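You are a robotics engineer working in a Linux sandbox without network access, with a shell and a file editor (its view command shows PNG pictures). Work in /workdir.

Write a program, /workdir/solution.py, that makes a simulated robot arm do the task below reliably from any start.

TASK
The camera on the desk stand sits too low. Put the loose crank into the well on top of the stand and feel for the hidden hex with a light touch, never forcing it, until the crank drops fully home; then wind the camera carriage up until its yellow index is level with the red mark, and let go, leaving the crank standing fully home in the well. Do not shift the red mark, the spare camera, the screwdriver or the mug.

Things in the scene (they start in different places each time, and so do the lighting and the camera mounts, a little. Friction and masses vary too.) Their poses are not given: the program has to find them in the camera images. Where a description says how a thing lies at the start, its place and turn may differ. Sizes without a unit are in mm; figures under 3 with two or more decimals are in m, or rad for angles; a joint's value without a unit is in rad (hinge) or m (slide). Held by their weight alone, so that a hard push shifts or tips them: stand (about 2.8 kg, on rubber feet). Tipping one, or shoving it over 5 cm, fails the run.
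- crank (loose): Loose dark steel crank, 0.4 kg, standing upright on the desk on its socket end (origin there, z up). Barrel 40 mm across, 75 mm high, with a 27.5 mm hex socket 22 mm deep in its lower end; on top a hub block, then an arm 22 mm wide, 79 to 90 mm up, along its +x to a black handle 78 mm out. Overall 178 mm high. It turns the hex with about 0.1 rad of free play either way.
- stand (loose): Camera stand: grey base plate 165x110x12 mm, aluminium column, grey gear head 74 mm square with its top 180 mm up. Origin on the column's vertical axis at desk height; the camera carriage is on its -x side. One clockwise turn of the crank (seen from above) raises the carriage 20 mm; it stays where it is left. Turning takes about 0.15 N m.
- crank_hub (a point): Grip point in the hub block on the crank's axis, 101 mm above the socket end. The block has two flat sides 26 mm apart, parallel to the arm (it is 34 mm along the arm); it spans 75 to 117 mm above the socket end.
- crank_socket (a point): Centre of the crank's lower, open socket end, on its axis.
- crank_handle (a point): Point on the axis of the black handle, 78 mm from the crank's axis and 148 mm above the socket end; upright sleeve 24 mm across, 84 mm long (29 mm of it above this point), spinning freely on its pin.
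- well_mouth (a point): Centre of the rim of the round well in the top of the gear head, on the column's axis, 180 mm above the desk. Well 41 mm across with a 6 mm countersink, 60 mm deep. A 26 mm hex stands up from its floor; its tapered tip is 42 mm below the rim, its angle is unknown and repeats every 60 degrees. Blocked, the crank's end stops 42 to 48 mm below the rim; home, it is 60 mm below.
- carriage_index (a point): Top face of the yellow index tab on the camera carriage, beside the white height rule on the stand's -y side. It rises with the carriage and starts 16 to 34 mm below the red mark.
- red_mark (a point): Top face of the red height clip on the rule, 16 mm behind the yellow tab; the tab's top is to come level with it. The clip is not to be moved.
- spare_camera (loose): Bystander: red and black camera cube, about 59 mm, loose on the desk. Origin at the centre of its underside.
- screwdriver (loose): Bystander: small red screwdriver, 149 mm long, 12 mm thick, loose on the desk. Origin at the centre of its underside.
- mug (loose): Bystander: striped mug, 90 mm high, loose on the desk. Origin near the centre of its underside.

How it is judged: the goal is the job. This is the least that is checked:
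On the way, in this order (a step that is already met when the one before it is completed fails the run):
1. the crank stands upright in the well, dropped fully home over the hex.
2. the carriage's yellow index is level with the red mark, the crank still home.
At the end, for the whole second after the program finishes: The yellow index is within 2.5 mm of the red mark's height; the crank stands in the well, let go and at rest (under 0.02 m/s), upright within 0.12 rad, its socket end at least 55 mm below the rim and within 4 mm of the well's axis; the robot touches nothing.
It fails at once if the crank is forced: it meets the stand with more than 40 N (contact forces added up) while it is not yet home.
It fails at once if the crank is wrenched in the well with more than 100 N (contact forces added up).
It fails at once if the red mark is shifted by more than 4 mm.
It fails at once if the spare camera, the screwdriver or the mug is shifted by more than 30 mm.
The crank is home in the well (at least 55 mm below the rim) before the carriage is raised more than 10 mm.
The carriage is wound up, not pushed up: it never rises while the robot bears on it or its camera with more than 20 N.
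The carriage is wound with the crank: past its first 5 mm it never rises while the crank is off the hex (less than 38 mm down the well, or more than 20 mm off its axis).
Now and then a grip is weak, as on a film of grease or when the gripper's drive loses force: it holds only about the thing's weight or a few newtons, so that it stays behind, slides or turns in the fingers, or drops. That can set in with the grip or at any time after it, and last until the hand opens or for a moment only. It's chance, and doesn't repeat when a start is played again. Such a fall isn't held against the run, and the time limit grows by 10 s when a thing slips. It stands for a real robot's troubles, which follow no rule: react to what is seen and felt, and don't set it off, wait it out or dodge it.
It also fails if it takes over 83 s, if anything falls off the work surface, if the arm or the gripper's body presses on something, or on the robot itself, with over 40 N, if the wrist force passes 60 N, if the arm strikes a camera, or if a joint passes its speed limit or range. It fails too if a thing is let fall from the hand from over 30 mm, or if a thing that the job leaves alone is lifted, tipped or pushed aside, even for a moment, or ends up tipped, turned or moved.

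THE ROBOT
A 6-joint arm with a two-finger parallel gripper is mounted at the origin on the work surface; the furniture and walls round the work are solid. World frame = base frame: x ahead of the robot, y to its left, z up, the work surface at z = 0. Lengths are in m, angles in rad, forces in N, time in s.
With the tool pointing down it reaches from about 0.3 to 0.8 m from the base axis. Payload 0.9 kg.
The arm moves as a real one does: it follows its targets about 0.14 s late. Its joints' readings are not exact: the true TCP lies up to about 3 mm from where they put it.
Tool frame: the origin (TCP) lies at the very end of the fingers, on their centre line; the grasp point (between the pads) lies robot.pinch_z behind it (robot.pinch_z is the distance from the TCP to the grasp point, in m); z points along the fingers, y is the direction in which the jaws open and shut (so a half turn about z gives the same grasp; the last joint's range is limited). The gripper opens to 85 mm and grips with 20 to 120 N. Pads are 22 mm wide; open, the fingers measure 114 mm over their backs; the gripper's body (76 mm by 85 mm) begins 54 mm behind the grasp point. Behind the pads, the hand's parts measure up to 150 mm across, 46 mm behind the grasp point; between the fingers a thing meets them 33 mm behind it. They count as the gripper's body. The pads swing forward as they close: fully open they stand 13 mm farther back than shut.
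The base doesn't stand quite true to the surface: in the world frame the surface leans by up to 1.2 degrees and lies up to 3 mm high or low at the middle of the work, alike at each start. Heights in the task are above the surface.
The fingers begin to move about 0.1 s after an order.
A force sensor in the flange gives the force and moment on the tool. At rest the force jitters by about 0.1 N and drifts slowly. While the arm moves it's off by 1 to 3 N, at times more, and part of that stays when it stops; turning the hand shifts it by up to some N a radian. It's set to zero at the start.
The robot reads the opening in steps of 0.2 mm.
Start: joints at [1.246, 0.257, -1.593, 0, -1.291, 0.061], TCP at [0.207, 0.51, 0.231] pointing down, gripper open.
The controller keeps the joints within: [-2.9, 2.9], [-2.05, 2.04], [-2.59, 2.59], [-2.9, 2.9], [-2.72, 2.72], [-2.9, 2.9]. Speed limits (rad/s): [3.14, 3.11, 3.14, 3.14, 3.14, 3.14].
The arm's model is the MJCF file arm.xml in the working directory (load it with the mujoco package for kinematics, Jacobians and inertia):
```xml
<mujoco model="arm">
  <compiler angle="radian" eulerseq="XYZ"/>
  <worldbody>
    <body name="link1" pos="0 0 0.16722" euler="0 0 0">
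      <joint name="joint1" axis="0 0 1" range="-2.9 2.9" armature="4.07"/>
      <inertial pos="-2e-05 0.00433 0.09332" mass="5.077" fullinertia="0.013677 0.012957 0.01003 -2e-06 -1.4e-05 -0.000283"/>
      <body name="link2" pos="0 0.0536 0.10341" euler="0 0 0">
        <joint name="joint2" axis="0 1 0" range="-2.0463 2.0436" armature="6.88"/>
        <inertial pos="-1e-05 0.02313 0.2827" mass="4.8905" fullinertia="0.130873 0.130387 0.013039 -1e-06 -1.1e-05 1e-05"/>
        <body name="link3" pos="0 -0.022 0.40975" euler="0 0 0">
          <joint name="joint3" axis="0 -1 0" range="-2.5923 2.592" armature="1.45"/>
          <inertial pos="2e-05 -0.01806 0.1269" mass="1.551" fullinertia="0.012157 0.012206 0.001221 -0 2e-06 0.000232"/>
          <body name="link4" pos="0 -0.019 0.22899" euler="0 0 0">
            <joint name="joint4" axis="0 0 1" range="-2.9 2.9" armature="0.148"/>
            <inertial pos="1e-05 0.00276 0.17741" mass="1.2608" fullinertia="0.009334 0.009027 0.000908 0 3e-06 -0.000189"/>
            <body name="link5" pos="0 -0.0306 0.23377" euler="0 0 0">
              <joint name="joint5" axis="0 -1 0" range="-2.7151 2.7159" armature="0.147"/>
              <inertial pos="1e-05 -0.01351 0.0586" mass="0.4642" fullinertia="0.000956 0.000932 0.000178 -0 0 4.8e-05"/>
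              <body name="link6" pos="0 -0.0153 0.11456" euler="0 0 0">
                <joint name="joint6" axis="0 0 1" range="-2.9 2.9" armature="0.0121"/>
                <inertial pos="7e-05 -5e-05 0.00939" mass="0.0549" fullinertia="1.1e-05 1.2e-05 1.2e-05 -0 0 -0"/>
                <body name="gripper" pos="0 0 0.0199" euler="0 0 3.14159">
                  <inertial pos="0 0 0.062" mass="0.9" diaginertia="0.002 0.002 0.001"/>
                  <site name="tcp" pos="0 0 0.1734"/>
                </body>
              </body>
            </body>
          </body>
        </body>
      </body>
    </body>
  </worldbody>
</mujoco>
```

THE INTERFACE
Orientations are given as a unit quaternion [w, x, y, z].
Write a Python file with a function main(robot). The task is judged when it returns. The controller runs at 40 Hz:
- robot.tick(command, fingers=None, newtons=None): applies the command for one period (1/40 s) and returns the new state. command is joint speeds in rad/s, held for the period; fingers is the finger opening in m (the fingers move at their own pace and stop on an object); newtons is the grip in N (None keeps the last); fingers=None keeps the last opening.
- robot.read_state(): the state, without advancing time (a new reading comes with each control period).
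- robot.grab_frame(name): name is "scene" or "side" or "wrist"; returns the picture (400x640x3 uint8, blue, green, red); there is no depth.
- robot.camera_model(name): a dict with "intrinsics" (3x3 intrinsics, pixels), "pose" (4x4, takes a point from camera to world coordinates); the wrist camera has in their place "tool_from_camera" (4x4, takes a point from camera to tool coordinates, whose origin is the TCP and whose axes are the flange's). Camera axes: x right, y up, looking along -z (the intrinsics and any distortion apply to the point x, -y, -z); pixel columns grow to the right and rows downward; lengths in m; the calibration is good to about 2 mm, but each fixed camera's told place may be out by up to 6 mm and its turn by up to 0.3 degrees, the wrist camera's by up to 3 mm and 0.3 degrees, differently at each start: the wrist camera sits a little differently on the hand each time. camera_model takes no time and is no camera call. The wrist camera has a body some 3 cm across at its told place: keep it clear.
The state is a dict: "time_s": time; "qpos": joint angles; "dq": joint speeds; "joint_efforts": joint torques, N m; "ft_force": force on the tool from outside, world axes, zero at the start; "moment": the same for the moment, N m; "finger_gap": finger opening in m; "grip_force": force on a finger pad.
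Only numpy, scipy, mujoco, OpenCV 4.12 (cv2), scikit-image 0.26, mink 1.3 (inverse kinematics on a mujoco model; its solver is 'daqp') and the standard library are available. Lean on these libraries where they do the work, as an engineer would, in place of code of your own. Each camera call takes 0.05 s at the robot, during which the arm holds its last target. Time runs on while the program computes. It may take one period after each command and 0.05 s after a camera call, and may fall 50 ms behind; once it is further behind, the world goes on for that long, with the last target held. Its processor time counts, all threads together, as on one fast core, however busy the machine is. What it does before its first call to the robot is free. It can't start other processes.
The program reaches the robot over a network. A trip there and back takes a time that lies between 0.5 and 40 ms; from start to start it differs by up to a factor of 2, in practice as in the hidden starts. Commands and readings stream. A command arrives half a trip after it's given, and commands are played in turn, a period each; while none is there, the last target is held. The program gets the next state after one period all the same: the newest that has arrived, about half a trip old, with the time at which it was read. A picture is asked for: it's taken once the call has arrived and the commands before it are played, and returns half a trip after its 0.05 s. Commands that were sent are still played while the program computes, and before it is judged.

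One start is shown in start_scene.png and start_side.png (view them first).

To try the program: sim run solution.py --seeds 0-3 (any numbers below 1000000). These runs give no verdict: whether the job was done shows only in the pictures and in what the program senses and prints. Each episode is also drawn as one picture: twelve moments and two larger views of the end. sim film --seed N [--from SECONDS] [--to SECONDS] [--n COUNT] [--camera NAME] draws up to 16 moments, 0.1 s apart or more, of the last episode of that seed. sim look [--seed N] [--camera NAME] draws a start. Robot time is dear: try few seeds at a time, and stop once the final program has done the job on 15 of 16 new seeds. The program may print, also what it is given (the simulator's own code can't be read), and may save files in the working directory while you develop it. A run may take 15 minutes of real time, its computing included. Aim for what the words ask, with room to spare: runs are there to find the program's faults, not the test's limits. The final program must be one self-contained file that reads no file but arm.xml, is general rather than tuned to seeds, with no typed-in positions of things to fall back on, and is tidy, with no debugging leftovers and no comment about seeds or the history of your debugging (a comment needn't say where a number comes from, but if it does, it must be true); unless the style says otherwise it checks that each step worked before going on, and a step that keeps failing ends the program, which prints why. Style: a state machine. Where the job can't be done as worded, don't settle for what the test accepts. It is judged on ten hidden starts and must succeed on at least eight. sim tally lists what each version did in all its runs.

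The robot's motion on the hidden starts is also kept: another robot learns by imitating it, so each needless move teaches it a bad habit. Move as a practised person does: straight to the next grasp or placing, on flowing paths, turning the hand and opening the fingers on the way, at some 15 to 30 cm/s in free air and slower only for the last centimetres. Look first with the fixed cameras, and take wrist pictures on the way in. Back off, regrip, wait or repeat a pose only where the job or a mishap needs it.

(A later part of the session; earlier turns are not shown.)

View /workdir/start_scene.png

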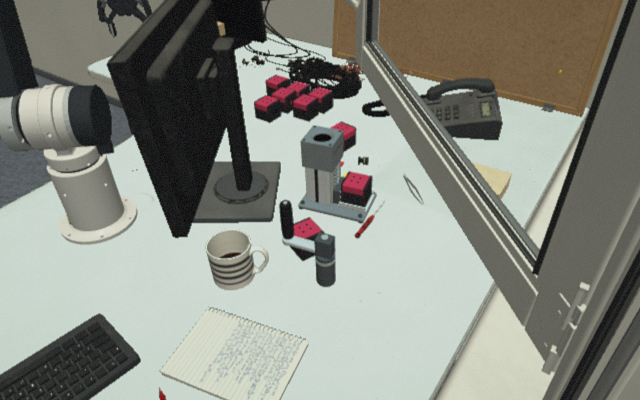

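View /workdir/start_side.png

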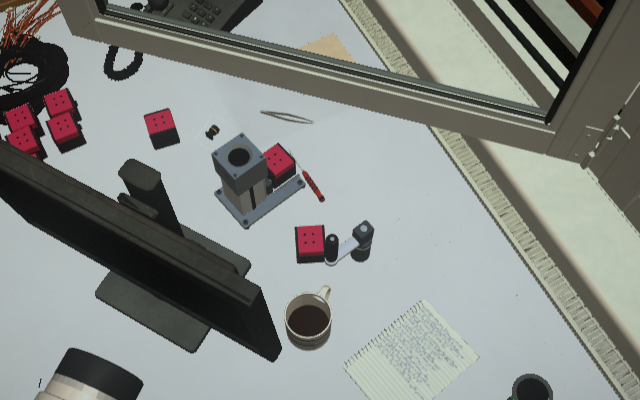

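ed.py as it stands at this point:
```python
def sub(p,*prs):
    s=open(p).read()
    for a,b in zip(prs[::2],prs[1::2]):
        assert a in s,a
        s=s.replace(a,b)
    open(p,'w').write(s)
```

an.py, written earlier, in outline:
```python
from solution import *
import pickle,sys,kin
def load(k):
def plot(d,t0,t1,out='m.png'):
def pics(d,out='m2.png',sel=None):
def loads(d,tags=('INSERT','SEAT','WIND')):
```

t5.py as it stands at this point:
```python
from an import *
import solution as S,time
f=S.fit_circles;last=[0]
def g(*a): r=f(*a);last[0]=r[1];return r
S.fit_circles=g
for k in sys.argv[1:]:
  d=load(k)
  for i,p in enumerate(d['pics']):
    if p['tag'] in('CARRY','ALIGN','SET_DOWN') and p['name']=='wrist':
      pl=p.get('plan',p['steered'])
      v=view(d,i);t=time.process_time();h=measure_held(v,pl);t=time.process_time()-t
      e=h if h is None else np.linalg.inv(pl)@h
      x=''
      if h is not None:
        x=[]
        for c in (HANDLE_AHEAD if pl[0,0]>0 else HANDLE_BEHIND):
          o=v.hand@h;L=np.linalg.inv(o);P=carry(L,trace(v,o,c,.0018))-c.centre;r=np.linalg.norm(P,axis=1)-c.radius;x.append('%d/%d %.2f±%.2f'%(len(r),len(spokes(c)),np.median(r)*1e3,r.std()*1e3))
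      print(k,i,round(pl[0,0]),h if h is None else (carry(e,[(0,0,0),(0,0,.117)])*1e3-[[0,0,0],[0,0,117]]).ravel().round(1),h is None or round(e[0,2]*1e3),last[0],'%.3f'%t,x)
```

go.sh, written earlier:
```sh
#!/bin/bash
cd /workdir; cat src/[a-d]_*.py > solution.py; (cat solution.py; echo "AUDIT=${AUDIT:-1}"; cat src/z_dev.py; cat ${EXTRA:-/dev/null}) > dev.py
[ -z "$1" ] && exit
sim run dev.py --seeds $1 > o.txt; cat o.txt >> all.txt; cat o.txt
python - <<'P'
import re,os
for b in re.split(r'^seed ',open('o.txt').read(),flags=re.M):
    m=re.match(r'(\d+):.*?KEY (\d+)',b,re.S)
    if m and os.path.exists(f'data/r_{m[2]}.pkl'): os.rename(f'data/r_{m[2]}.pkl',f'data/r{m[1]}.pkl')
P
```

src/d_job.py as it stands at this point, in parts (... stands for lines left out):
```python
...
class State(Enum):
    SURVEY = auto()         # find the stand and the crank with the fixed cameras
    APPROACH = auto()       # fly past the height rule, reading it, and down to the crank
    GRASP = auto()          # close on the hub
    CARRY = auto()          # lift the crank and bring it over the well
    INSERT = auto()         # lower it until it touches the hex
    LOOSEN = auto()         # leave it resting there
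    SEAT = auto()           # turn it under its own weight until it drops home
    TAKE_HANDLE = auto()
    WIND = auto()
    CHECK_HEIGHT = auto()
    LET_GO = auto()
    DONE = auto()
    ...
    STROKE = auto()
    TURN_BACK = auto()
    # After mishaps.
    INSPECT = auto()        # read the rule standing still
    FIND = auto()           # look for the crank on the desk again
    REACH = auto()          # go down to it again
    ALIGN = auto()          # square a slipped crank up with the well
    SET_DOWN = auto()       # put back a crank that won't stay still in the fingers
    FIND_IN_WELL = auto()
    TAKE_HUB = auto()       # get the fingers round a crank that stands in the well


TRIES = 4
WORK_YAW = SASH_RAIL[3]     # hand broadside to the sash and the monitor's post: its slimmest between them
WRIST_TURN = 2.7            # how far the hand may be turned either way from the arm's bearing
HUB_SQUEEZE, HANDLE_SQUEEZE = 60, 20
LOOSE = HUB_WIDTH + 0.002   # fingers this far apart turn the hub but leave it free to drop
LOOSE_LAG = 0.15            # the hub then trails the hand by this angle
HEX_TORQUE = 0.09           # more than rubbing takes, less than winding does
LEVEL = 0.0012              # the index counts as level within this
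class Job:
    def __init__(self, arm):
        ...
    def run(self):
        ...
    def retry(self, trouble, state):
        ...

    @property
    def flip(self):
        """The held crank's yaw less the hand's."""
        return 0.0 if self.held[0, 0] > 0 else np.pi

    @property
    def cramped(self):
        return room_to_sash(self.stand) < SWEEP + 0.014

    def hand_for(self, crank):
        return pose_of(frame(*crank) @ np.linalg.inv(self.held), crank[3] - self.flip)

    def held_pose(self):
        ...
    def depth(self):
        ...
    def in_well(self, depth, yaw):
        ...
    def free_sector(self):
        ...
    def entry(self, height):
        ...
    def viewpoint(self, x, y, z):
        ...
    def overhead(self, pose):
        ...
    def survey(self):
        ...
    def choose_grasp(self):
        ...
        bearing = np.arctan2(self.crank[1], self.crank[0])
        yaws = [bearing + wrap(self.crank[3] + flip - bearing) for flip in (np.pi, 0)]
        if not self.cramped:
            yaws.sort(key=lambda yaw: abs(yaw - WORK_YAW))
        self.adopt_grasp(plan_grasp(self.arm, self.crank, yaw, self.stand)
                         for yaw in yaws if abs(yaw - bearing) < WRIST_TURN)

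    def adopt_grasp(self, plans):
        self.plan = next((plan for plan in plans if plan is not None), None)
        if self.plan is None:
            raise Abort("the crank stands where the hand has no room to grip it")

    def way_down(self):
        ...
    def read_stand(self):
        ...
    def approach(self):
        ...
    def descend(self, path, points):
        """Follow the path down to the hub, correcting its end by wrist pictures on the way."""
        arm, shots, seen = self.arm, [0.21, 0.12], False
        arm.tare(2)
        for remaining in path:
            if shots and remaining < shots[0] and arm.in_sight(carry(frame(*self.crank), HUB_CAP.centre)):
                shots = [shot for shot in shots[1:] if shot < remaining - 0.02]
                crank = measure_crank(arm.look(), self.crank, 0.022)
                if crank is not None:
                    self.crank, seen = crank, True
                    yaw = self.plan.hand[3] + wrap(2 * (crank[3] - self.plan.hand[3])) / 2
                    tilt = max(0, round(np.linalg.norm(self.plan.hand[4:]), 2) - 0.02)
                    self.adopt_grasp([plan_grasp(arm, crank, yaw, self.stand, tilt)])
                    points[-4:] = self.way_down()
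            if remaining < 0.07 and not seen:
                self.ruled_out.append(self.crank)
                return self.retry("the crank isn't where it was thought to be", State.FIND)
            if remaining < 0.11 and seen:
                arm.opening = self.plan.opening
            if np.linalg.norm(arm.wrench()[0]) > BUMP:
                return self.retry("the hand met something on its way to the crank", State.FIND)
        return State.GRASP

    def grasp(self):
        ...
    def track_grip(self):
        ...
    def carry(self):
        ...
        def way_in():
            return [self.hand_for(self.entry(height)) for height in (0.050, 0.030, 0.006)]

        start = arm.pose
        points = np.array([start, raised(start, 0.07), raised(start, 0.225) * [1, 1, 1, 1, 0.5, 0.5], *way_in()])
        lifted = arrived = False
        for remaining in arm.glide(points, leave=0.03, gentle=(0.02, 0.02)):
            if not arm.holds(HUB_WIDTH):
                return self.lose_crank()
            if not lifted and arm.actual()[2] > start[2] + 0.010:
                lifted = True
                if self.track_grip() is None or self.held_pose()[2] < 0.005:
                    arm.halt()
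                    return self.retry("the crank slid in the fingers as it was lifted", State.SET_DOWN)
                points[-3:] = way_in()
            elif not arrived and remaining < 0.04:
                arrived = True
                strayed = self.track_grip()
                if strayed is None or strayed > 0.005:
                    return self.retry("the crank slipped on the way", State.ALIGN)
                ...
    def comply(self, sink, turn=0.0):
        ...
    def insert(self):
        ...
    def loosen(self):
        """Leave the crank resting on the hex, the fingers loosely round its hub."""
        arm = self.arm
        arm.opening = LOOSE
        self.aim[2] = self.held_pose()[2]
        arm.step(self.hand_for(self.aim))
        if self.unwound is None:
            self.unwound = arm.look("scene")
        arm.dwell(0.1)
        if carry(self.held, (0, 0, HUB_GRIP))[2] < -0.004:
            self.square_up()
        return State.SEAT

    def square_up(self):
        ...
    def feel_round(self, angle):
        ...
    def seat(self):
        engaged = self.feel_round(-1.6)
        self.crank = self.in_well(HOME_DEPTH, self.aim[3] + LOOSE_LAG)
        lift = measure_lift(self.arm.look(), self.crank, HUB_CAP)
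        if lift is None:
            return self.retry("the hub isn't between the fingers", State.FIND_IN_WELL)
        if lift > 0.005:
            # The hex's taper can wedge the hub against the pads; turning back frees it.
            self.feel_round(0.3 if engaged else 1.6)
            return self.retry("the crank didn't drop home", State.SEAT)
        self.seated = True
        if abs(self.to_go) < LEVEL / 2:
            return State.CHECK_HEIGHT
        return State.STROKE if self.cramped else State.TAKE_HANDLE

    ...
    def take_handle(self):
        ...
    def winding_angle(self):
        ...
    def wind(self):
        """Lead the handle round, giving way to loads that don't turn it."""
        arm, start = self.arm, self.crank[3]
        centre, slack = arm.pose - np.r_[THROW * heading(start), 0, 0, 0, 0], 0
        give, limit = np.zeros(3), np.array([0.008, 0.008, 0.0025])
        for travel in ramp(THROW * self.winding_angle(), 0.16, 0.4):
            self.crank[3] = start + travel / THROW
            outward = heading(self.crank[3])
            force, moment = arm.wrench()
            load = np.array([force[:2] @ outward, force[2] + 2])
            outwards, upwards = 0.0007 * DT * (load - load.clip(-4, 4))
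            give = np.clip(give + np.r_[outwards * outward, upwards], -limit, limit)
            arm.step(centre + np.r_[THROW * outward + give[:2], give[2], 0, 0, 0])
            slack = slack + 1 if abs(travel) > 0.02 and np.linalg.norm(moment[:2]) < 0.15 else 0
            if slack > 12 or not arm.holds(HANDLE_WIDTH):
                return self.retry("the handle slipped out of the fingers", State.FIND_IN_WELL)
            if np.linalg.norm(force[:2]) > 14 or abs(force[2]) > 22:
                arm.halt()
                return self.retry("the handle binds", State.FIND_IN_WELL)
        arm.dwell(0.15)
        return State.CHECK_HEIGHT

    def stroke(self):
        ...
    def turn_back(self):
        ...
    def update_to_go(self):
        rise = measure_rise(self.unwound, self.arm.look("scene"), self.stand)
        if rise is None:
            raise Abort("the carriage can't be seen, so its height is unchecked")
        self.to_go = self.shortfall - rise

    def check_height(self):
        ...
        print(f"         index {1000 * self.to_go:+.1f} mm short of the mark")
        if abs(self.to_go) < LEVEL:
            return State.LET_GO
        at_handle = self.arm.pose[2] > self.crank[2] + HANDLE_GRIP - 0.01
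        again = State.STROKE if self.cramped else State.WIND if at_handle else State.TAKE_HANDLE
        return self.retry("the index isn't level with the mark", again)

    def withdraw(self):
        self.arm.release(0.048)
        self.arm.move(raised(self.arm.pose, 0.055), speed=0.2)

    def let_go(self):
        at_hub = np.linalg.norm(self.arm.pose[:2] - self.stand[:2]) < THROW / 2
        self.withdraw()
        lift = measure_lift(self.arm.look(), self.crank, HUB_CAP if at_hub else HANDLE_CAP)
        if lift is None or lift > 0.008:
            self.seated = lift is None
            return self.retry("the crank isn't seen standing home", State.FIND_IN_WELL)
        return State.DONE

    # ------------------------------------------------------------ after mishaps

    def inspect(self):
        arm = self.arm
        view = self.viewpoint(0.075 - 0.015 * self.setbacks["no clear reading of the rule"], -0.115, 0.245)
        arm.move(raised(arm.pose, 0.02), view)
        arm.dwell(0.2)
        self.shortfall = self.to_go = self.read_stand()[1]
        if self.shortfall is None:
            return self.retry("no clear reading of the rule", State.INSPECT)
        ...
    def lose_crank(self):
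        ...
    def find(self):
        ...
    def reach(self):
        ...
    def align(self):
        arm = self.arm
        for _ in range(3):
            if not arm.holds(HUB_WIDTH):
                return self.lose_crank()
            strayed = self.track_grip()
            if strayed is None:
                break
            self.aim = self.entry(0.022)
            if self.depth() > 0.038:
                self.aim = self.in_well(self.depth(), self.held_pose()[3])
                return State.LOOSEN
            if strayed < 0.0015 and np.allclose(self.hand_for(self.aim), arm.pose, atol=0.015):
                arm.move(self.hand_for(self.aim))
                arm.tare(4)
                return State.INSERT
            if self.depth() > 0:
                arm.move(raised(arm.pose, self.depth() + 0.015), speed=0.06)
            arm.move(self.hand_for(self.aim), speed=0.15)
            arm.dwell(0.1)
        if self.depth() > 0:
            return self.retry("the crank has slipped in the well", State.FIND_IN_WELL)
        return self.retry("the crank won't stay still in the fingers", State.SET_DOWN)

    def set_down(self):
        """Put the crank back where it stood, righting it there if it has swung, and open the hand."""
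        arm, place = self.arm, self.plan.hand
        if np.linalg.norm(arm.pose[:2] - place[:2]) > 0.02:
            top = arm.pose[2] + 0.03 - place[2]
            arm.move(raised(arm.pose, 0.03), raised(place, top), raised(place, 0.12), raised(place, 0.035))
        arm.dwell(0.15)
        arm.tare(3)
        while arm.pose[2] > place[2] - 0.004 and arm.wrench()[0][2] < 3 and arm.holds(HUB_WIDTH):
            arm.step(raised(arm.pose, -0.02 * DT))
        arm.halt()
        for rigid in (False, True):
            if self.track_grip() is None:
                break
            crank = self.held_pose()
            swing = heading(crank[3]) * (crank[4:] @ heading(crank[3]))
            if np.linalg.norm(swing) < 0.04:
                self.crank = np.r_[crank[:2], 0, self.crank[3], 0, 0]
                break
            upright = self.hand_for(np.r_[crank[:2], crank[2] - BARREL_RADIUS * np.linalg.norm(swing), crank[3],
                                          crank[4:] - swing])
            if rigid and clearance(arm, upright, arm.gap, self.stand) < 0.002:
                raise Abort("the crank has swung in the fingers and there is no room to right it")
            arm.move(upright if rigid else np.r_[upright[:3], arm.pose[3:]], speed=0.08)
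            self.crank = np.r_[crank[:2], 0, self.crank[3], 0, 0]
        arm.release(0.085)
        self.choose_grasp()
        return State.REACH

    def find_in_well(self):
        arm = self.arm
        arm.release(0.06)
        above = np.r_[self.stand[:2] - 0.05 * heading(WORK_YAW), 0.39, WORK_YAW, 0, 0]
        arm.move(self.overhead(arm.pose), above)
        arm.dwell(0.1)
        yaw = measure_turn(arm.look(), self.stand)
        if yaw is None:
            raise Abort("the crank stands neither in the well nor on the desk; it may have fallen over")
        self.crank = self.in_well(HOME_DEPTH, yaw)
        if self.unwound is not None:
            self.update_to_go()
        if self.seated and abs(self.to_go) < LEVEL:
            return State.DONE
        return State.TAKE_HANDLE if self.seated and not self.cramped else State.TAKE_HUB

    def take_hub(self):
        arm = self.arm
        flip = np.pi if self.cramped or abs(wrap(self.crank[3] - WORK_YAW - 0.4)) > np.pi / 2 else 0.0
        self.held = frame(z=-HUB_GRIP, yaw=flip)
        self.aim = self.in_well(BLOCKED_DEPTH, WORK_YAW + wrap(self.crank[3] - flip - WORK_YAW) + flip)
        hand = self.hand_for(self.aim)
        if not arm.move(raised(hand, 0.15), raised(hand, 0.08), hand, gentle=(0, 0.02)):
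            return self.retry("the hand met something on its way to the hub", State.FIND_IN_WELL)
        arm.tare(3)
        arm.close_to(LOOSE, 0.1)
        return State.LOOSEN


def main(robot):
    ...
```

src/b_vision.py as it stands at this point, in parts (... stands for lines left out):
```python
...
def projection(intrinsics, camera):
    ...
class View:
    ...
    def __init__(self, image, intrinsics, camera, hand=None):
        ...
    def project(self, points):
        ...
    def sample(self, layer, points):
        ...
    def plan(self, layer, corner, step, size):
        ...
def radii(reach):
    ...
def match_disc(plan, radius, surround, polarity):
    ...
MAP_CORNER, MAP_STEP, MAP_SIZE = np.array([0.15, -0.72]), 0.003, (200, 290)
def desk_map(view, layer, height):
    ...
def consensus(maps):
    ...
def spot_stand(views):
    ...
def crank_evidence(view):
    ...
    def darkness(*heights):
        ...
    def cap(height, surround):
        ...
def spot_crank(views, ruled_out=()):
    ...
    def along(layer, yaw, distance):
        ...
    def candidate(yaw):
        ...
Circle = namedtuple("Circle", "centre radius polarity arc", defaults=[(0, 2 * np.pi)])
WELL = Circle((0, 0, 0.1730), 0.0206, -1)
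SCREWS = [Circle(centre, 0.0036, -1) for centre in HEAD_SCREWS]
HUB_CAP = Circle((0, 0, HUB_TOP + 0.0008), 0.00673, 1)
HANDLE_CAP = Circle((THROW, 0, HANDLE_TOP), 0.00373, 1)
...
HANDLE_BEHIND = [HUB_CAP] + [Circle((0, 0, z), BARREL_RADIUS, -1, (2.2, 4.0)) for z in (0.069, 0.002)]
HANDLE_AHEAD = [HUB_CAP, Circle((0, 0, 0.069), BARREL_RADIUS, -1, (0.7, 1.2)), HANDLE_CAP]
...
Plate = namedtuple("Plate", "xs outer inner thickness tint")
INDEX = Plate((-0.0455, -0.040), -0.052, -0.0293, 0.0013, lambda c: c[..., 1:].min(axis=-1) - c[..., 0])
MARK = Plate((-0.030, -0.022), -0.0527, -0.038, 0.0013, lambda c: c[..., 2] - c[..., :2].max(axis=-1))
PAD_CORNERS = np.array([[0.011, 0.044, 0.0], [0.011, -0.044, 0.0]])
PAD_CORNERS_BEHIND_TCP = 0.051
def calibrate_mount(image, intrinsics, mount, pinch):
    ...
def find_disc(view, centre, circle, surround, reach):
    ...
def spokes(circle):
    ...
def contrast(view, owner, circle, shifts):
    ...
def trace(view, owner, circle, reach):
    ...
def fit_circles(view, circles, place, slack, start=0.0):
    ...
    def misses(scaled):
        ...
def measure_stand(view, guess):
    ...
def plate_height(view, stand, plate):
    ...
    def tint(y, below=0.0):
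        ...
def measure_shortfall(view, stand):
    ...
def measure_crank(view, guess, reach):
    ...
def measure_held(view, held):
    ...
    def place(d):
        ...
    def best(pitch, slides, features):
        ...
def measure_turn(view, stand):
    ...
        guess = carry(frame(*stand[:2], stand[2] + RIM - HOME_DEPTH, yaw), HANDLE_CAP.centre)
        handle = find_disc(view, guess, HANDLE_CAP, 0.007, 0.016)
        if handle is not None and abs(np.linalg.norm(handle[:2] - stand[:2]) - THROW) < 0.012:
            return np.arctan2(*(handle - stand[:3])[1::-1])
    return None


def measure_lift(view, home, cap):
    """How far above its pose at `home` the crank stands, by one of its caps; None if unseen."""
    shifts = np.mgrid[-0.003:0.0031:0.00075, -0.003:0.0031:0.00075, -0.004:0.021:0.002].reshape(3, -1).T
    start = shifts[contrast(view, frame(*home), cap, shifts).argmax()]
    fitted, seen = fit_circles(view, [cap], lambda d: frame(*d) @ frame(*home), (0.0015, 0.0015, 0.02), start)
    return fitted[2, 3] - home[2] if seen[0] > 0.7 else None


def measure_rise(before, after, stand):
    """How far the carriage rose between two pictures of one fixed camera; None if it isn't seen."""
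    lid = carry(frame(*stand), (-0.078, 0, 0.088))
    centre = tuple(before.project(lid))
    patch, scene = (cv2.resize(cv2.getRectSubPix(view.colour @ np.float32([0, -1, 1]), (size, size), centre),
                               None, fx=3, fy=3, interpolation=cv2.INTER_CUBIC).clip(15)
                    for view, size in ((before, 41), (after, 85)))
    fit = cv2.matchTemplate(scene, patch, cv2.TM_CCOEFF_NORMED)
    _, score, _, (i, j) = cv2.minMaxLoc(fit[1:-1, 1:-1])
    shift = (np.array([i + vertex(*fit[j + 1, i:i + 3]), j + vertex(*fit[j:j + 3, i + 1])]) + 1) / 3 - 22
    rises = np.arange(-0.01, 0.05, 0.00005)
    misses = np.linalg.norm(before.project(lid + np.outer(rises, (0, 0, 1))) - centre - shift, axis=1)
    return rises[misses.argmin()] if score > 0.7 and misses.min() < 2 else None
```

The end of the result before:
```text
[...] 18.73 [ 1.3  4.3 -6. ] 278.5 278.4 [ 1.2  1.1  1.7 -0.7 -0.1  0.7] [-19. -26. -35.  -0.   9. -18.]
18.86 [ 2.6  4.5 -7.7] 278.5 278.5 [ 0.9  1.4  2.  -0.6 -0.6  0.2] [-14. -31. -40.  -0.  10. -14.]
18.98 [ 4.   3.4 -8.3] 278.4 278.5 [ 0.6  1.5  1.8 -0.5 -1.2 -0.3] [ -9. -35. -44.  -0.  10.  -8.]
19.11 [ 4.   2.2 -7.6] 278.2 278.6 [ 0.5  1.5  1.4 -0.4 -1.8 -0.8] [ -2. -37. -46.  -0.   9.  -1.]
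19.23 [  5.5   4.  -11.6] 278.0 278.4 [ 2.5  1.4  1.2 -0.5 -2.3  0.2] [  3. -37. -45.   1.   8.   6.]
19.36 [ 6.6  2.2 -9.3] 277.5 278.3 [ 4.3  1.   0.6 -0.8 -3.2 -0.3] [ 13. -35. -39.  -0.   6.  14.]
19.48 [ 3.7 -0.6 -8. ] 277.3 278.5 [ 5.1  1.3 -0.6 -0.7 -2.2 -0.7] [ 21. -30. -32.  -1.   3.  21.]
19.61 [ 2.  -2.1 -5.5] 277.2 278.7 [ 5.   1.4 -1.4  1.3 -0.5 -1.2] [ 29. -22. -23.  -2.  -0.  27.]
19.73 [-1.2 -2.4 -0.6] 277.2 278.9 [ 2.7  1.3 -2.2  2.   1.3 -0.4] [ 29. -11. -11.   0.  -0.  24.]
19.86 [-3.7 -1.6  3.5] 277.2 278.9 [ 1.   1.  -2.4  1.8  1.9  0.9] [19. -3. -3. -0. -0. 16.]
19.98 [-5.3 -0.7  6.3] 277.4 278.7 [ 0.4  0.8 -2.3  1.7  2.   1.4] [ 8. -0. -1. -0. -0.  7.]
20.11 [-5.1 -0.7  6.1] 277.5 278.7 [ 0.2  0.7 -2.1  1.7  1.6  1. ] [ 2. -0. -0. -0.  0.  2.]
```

```bash
cd /workdir && python - <<'E'
from ed import sub
sub('src/d_job.py','''        give, limit = np.zeros(3), np.array([0.008, 0.008, 0.0025])
''','''        give, limit = np.zeros(3), np.array([0.008, 0.008, 0.0045])
''','''            load = np.array([force[:2] @ outward, force[2] + 2])
            outwards, upwards = 0.0007 * DT * (load - load.clip(-4, 4))
            give = np.clip(give + np.r_[outwards * outward, upwards], -limit, limit)
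            arm.step(centre + np.r_[THROW * outward + give[:2], give[2], 0, 0, 0])
''','''            excess = np.array([force[:2] @ outward, force[2]])
            excess -= excess.clip(-1.5, 1.5)
            load = np.r_[excess[0] * outward, excess[1]]
            give = np.clip(give + 0.0012 * DT * load, -limit, limit)
            arm.step(centre + np.r_[np.r_[THROW * outward, 0] + give + 0.00015 * load, 0, 0, 0])
''','''                if self.track_grip() is None or self.held_pose()[2] < 0.005:
''','''                if self.track_grip() is None or self.slide > 0.007:
''','''        if carry(self.held, (0, 0, HUB_GRIP))[2] < -0.004:''','''        if self.slide > 0.004:''','''    @property
    def cramped(self):''','''    @property
    def slide(self):
        """How far the held crank has slid down between the pads."""
        return -carry(self.held, (0, 0, HUB_GRIP))[2]

    @property
    def cramped(self):''','measure_lift(self.arm.look(), self.crank, HUB_CAP)','measure_lift(self.arm.look(), self.crank)')
s=open('src/d_job.py').read()
a=s.index("    def withdraw(self):");b=s.index("    # ------------------------------------------------------------ after mishaps")
s=s[:a]+'''    def withdraw(self):
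        """Open the hand and rise clear of the crank, to where the wrist camera overlooks it."""
        arm = self.arm
        arm.release(0.055)
        yaw = arm.pose[3]
        overlook = np.r_[self.stand[:2] - 0.04 * heading(yaw), 0.38, yaw, 0, 0]
        arm.move(self.overhead(arm.pose), overlook)
        arm.dwell(0.05)
        return arm.look()

    def let_go(self):
        lift = measure_lift(self.withdraw(), self.crank)
        if lift is None or lift > 0.005:
            self.seated = False
            return self.retry("the crank isn't seen standing home", State.FIND_IN_WELL)
        return State.DONE

'''+s[b:]
a=s.index("    def find_in_well(self):");b=s.index("    def take_hub")
s=s[:a]+'''    def find_in_well(self):
        view = self.withdraw()
        yaw = measure_turn(view, self.stand)
        if yaw is None:
            raise Abort("the crank stands neither in the well nor on the desk; it may have fallen over")
        self.crank = self.in_well(HOME_DEPTH, yaw)
        lift = measure_lift(view, self.crank)
        self.seated = lift is not None and lift < 0.005
        self.update_to_go()
        if self.seated and abs(self.to_go) < LEVEL:
            return State.DONE
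        return State.TAKE_HANDLE if self.seated and not self.cramped else State.TAKE_HUB

'''+s[b:]
s=s.replace('''        rise = measure_rise(self.unwound, self.arm.look("scene"), self.stand)
''','''        view = self.arm.look("scene")
        self.unwound = self.unwound or view
        rise = measure_rise(self.unwound, view, self.stand)
''').replace('''        if self.unwound is None:
            self.unwound = arm.look("scene")
''','''        self.unwound = self.unwound or arm.look("scene")
''')
a=s.index("    def set_down(self):");b=s.index("    def find_in_well")
s=s[:a]+'''    def set_down(self):
        """Put the crank back where it stood."""
        arm, place = self.arm, self.plan.hand
        if np.linalg.norm(arm.pose[:2] - place[:2]) > 0.02:
            top = arm.pose[2] + 0.03 - place[2]
            arm.move(raised(arm.pose, 0.03), raised(place, top), raised(place, 0.12), raised(place, 0.04))
        arm.dwell(0.1)
        arm.tare(3)
        while arm.pose[2] > place[2] - 0.003 and arm.wrench()[0][2] < 3 and arm.holds(HUB_WIDTH):
            arm.step(raised(arm.pose, -0.025 * DT))
        arm.halt()
        return State.RIGHT

    def right(self):
        """If the crank has swung in the fingers, tip it upright on the desk; then let go of it."""
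        arm = self.arm
        while self.track_grip() is not None:
            crank = self.held_pose()
            along = heading(crank[3])
            swing = crank[4:] @ along
            self.crank = np.r_[crank[:2], 0, crank[3], 0, 0]
            if abs(swing) < 0.05:
                arm.release(0.06)
                self.replan()
                arm.move(self.plan.hand, speed=0.1)
                return State.GRASP
            self.retry("the crank has swung in the fingers", State.RIGHT)
            upright = self.hand_for(crank - np.r_[0, 0, BARREL_RADIUS * abs(swing), 0, swing * along])
            if clearance(arm, upright, arm.gap, self.stand) < 0.002:
                raise Abort("the crank has swung in the fingers and there is no room to right it")
            arm.move(upright, speed=0.08)
        arm.release(0.085)
        return State.REACH

'''+s[b:]
s=s.replace('''                    yaw = self.plan.hand[3] + wrap(2 * (crank[3] - self.plan.hand[3])) / 2
                    tilt = max(0, round(np.linalg.norm(self.plan.hand[4:]), 2) - 0.02)
                    self.adopt_grasp([plan_grasp(arm, crank, yaw, self.stand, tilt)])
''','''                    self.replan()
''').replace('''    def adopt_grasp(self''','''    def replan(self):
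        """Fit the grasp to a better pose of the crank, keeping it the same way round."""
        yaw = self.plan.hand[3] + wrap(2 * (self.crank[3] - self.plan.hand[3])) / 2
        tilt = max(0, round(np.linalg.norm(self.plan.hand[4:]), 2) - 0.02)
        self.adopt_grasp([plan_grasp(self.arm, self.crank, yaw, self.stand, tilt)])

    def adopt_grasp(self''').replace('''    FIND_IN_WELL = auto()''','''    RIGHT = auto()          # stand it upright there and take a fresh grip
    FIND_IN_WELL = auto()''')
open('src/d_job.py','w').write(s)
s=open('src/b_vision.py').read()
a=s.index("def measure_lift");b=s.index("def measure_rise")
s=s[:a]+'''def measure_lift(view, home):
    """How far above its pose at `home` the crank stands, by the cap on its hub; None if unseen."""
    shifts = np.mgrid[-0.003:0.0031:0.00075, -0.003:0.0031:0.00075, -0.004:0.021:0.002].reshape(3, -1).T
    start = shifts[contrast(view, frame(*home), HUB_CAP, shifts).argmax()]
    fitted, seen = fit_circles(view, [HUB_CAP], lambda d: frame(*d) @ frame(*home), (0.0015, 0.0015, 0.02), start)
    return fitted[2, 3] - home[2] if seen[0] > 0.7 else None


'''+s[b:]
open('src/b_vision.py','w').write(s)
E
python - <<'E'
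import sys;sys.path.insert(0,'/workdir')
from an import *
d=load(8)
print([(round(l['t'],2),round(l['s']['finger_gap']*1e3,1),round(l['s']['grip_force'],1)) for l in d['log'] if 6.4<l['t']<6.8 or 14.4<l['t']<14.7])
E
```

```text
[(6.42, 40.5, 0.0), (6.44, 38.5, 0.0), (6.47, 36.6, 0.0), (6.49, 34.6, 0.0), (6.52, 32.6, 0.0), (6.54, 30.5, 0.0), (6.57, 28.5, 0.2), (6.59, 26.6, 0.0), (6.62, 25.3, 54.2), (6.64, 25.3, 58.4), (6.67, 26.1, 4.6), (6.69, 26.2, 0.6), (6.72, 26.2, 0.2), (6.74, 26.2, 0.2), (6.77, 26.2, 0.2), (6.79, 26.2, 0.2), (14.42, 36.6, 0.0), (14.44, 34.6, 0.0), (14.47, 32.6, 0.0), (14.49, 30.5, 0.0), (14.52, 28.5, 0.0), (14.54, 26.6, 0.0), (14.57, 25.3, 54.3), (14.59, 25.3, 58.4), (14.62, 25.3, 58.4), (14.64, 25.3, 58.4), (14.67, 25.3, 58.4), (14.69, 25.3, 58.4)]
```

```bash
cd /workdir && python - <<'E'
from ed import sub
sub('src/d_job.py','''                if self.track_grip() is None or self.slide > 0.007:
''','''                strayed = self.track_grip()
                if strayed is None or strayed > 0.008:
''','''        arm = self.arm
        while self.track_grip() is not None:
''','''        arm, tries = self.arm, 0
        while self.track_grip() is not None:
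''','''                arm.release(0.06)
                self.replan()''','''                arm.release(self.plan.opening + 0.005)
                self.replan()''','''            self.retry("the crank has swung in the fingers", State.RIGHT)
            upright = self.hand_for(crank - np.r_[0, 0, BARREL_RADIUS * abs(swing), 0, swing * along])
            if clearance(arm, upright, arm.gap, self.stand) < 0.002:
                raise Abort("the crank has swung in the fingers and there is no room to right it")
            arm.move(upright, speed=0.08)
''','''            tries += 1
            upright = self.hand_for(crank - np.r_[0, 0, BARREL_RADIUS * abs(swing), 0, swing * along])
            if tries % 2:
                upright[3:] = arm.pose[3:]      # in a weak grip it pivots without the hand leaning
            if tries > TRIES or clearance(arm, upright, arm.gap, self.stand) < 0.002:
                raise Abort("the crank has swung in the fingers and can't be stood upright")
            arm.move(upright, speed=0.08)
            arm.dwell(0.15)
''','''            if strayed < 0.0015 and''','''            if clearance(arm, self.hand_for(self.entry(-HOME_DEPTH)), arm.gap, self.stand) < 0.005:
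                break
            if strayed < 0.0015 and''')
E
cat > inj.py <<'E'

_tick=_Rec.tick
def _t(s,c,f=None,n=None):
    m=s.__dict__.setdefault('m',dict(done=set(),on=None,n=Counter()))
    m['n'][s.tag]+=1;st=s.r.read_state()
    for i,(tag,ticks,op,want,dur) in enumerate(FAULTS):
        if i not in m['done'] and s.tag==tag and m['n'][tag]>=ticks and m['on'] is None and f==0.0: m['done'].add(i);m.update(on=op,want=want,left=dur,age=0,zero=0);print('   inject',tag,op,st['time_s'])
    if m['on'] is not None:
        m['left']-=1;m['age']+=1;m['zero']=m['zero']+1 if st['grip_force']<.1 else 0
        if m['age']>5: m['on']+=2e-6*np.clip(st['grip_force']-m['want'],-5,5)
        if f>0 or m['left']<0 or m['zero']>5: m['on']=None
        else: f=m['on']
    return _tick(s,c,f,n)
_Rec.tick=_t
E
(cat inj.py; echo "FAULTS=[('CARRY',45,0.02603,4.0,999)]") > e1.py; EXTRA=e1.py AUDIT=0 ./go.sh 9
```

```text
seed 9: ran (11.77 s, 0.17 s of it while the program computed)
  peaks (forces smoothed over 0.04 s; joint_speed as a share of its limit): {'wrist_N': 9.49, 'joint_speed': 0.3}
  printed:
    KEY 105763
      0.0 s  SURVEY
      0.1 s  APPROACH
      6.2 s  GRASP
      6.7 s  CARRY
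       inject CARRY 0.02603 7.8917
             the crank slipped from the fingers
      8.4 s  FIND
    Stopped: the crank stands where the hand has no room to grip it.
    END 10.2167 0.02672364543401942
    Stopped: x
seed 9 drawn, picture: /workdir/pics/film_43_9.png
1 run
```

```bash
cd /workdir && python an.py 9 7.3 10.2 FIND; sim film --seed 9 --from 7.8 --to 9.3 --n 12 --camera scene
```

View /workdir/m.png

View /workdir/m2.png

```text
cpu [0.006, 0.02, 0.033, 0.035, 0.044, 0.049, 0.06, 0.114] 0.0012720039999999377
picture: /workdir/pics/part_0_9.png
```

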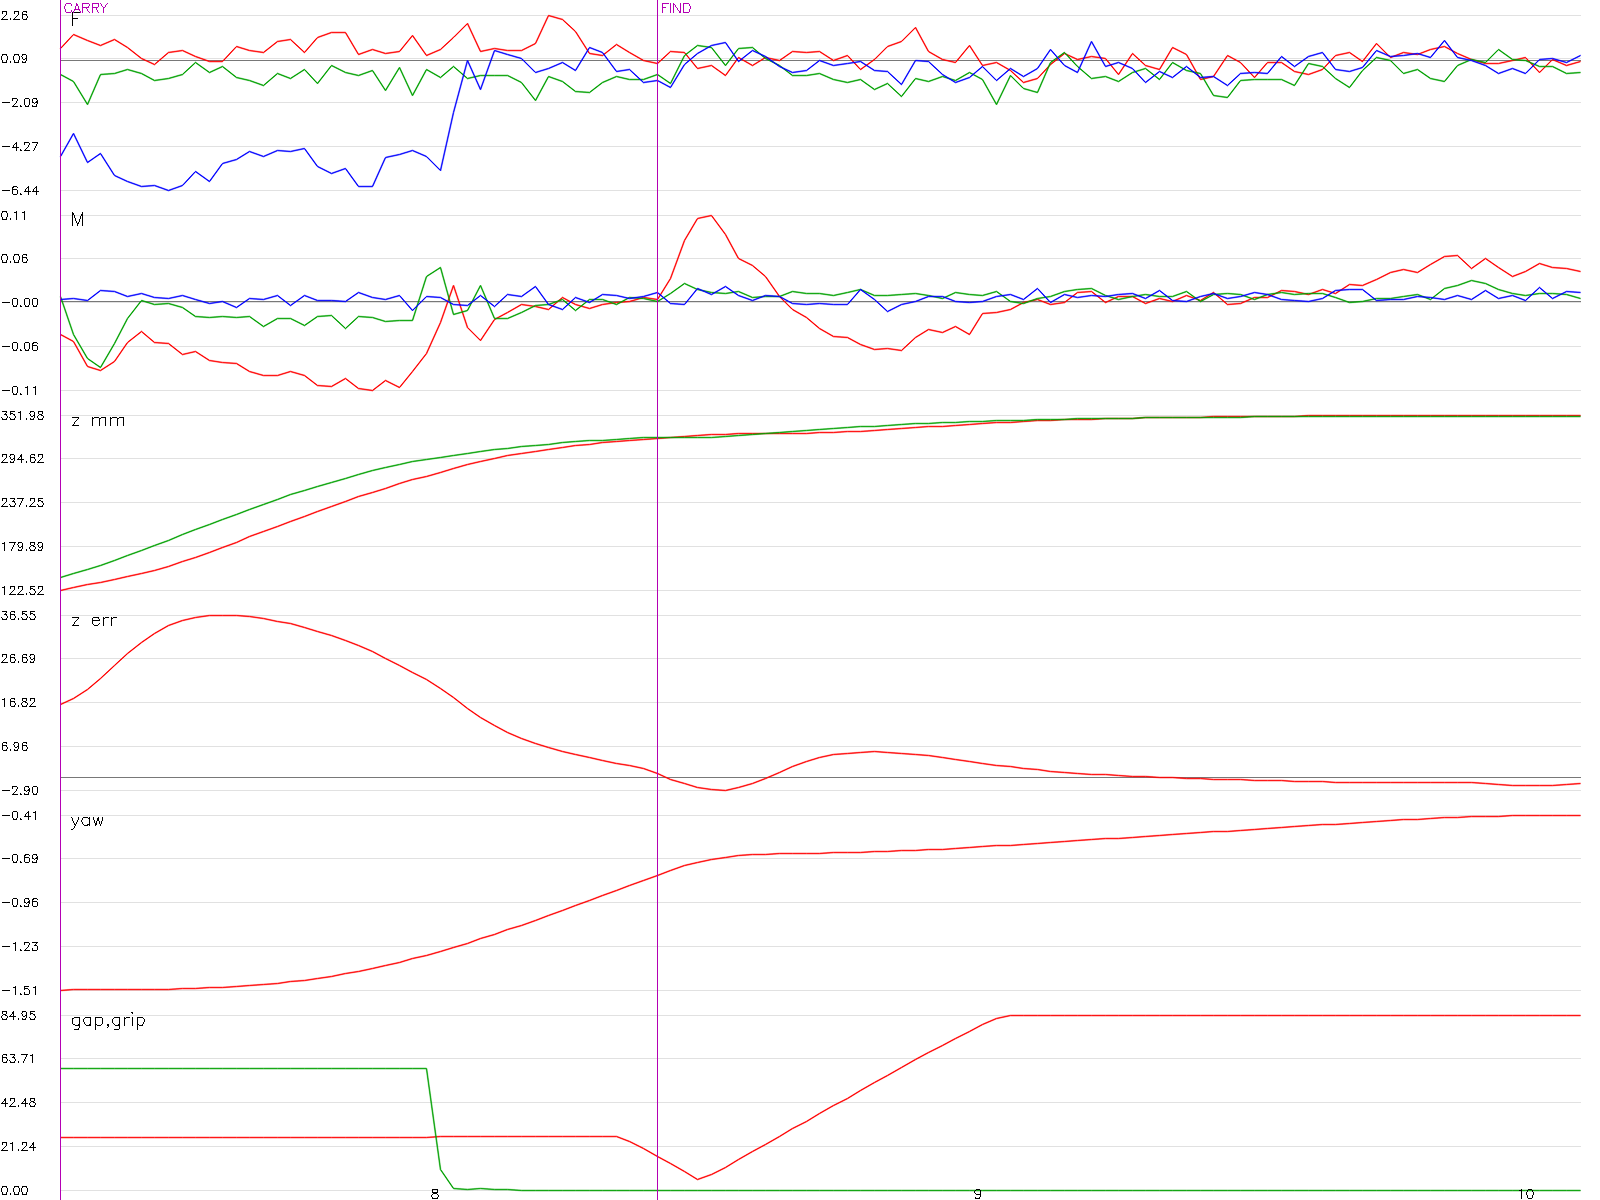

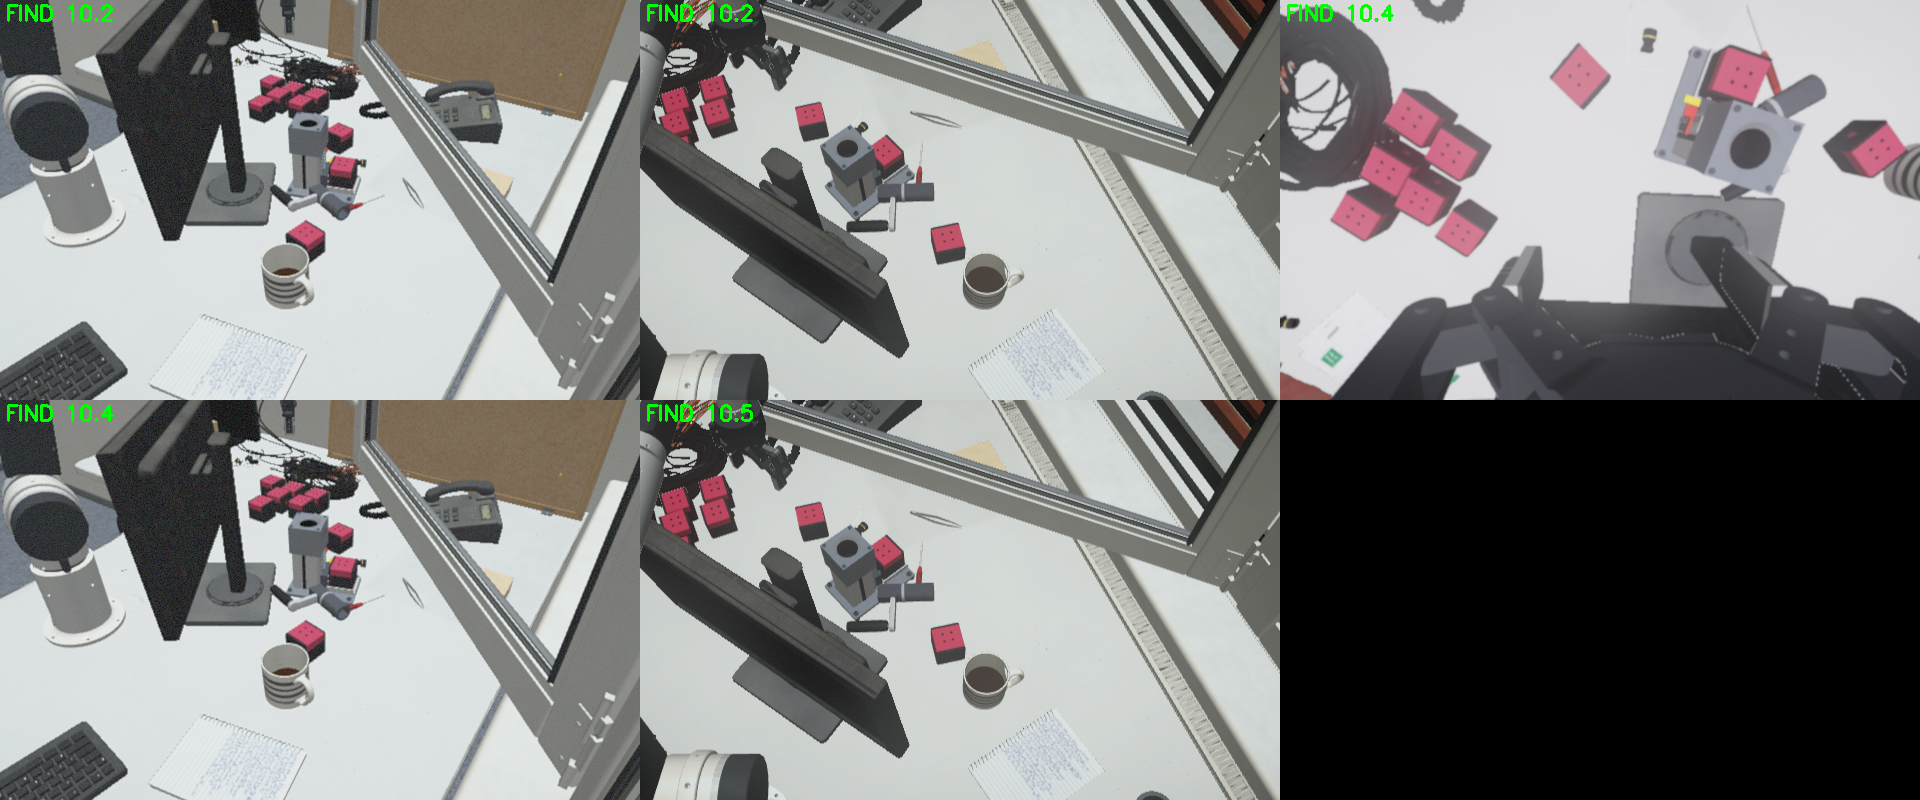

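```bash
cd /workdir && python - <<'E'
from ed import sub
sub('src/d_job.py','''            raise Abort("the crank stands where the hand has no room to grip it")''','''            raise Abort("no crank is seen standing where the hand has room to grip it")''')
sub('inj.py',"if m['age']>5: m['on']+=2e-6*np.clip(st['grip_force']-m['want'],-5,5)","m['on']+=1.2e-6*(st['grip_force']-m['want'])")
E
(cat inj.py; echo "FAULTS=[('CARRY',10,0.0252,4.5,999)]") > e1.py; EXTRA=e1.py AUDIT=0 ./go.sh 9;  python t5.py 9 | cut -c1-90; python an.py 9 6.3 20 CARRY ALIGN SET_DOWN RIGHT FIND
```

View /workdir/m.png

```text
seed 9: ran (23.5 s, 0.06 s of it while the program computed)
  peaks (forces smoothed over 0.04 s; joint_speed as a share of its limit): {'wrist_N': 9.49, 'joint_speed': 0.3}
  printed:
    KEY 105763
      0.0 s  SURVEY
      0.1 s  APPROACH
      6.2 s  GRASP
      6.7 s  CARRY
       inject CARRY 0.0252 6.9667
             the crank slipped on the way
      9.2 s  ALIGN
     10.7 s  INSERT
     12.7 s  LOOSEN
     12.9 s  SEAT
     14.1 s  TAKE_HANDLE
     15.8 s  WIND
     20.7 s  CHECK_HEIGHT
             index +0.9 mm short of the mark
     20.8 s  LET_GO
    Done: the index is level with the mark and the crank stands home in the well.
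    END 22.2 0.02672364543401942
seed 9 drawn, picture: /workdir/pics/film_44_9.png
1 run
9 8 -1 [ 1.3 -0.1 -0.5  1.7 -0.1 -0.5] 3 [1.   0.95 1.  ] 0.060 ['24/24 -0.04±0.08', '20/2
9 9 -1 [-26.2  -0.4   0.6   2.4  -0.4  -2.9] 244 [1.  1.  0.9] 0.058 ['24/24 -0.07±0.15', 
9 10 -1 [-27.2  -0.3   0.2   3.   -0.3  -3.8] 258 [1.  1.  0.4] 0.058 ['24/24 0.03±0.18', 
9 11 -1 [-28.9  -0.1  -0.6   4.1  -0.1  -5.3] 282 [1.   1.   0.15] 0.051 ['24/24 0.10±0.18
cpu [0.03, 0.032, 0.042, 0.059, 0.061, 0.065, 0.069, 0.12] 0.001317758999999974
```

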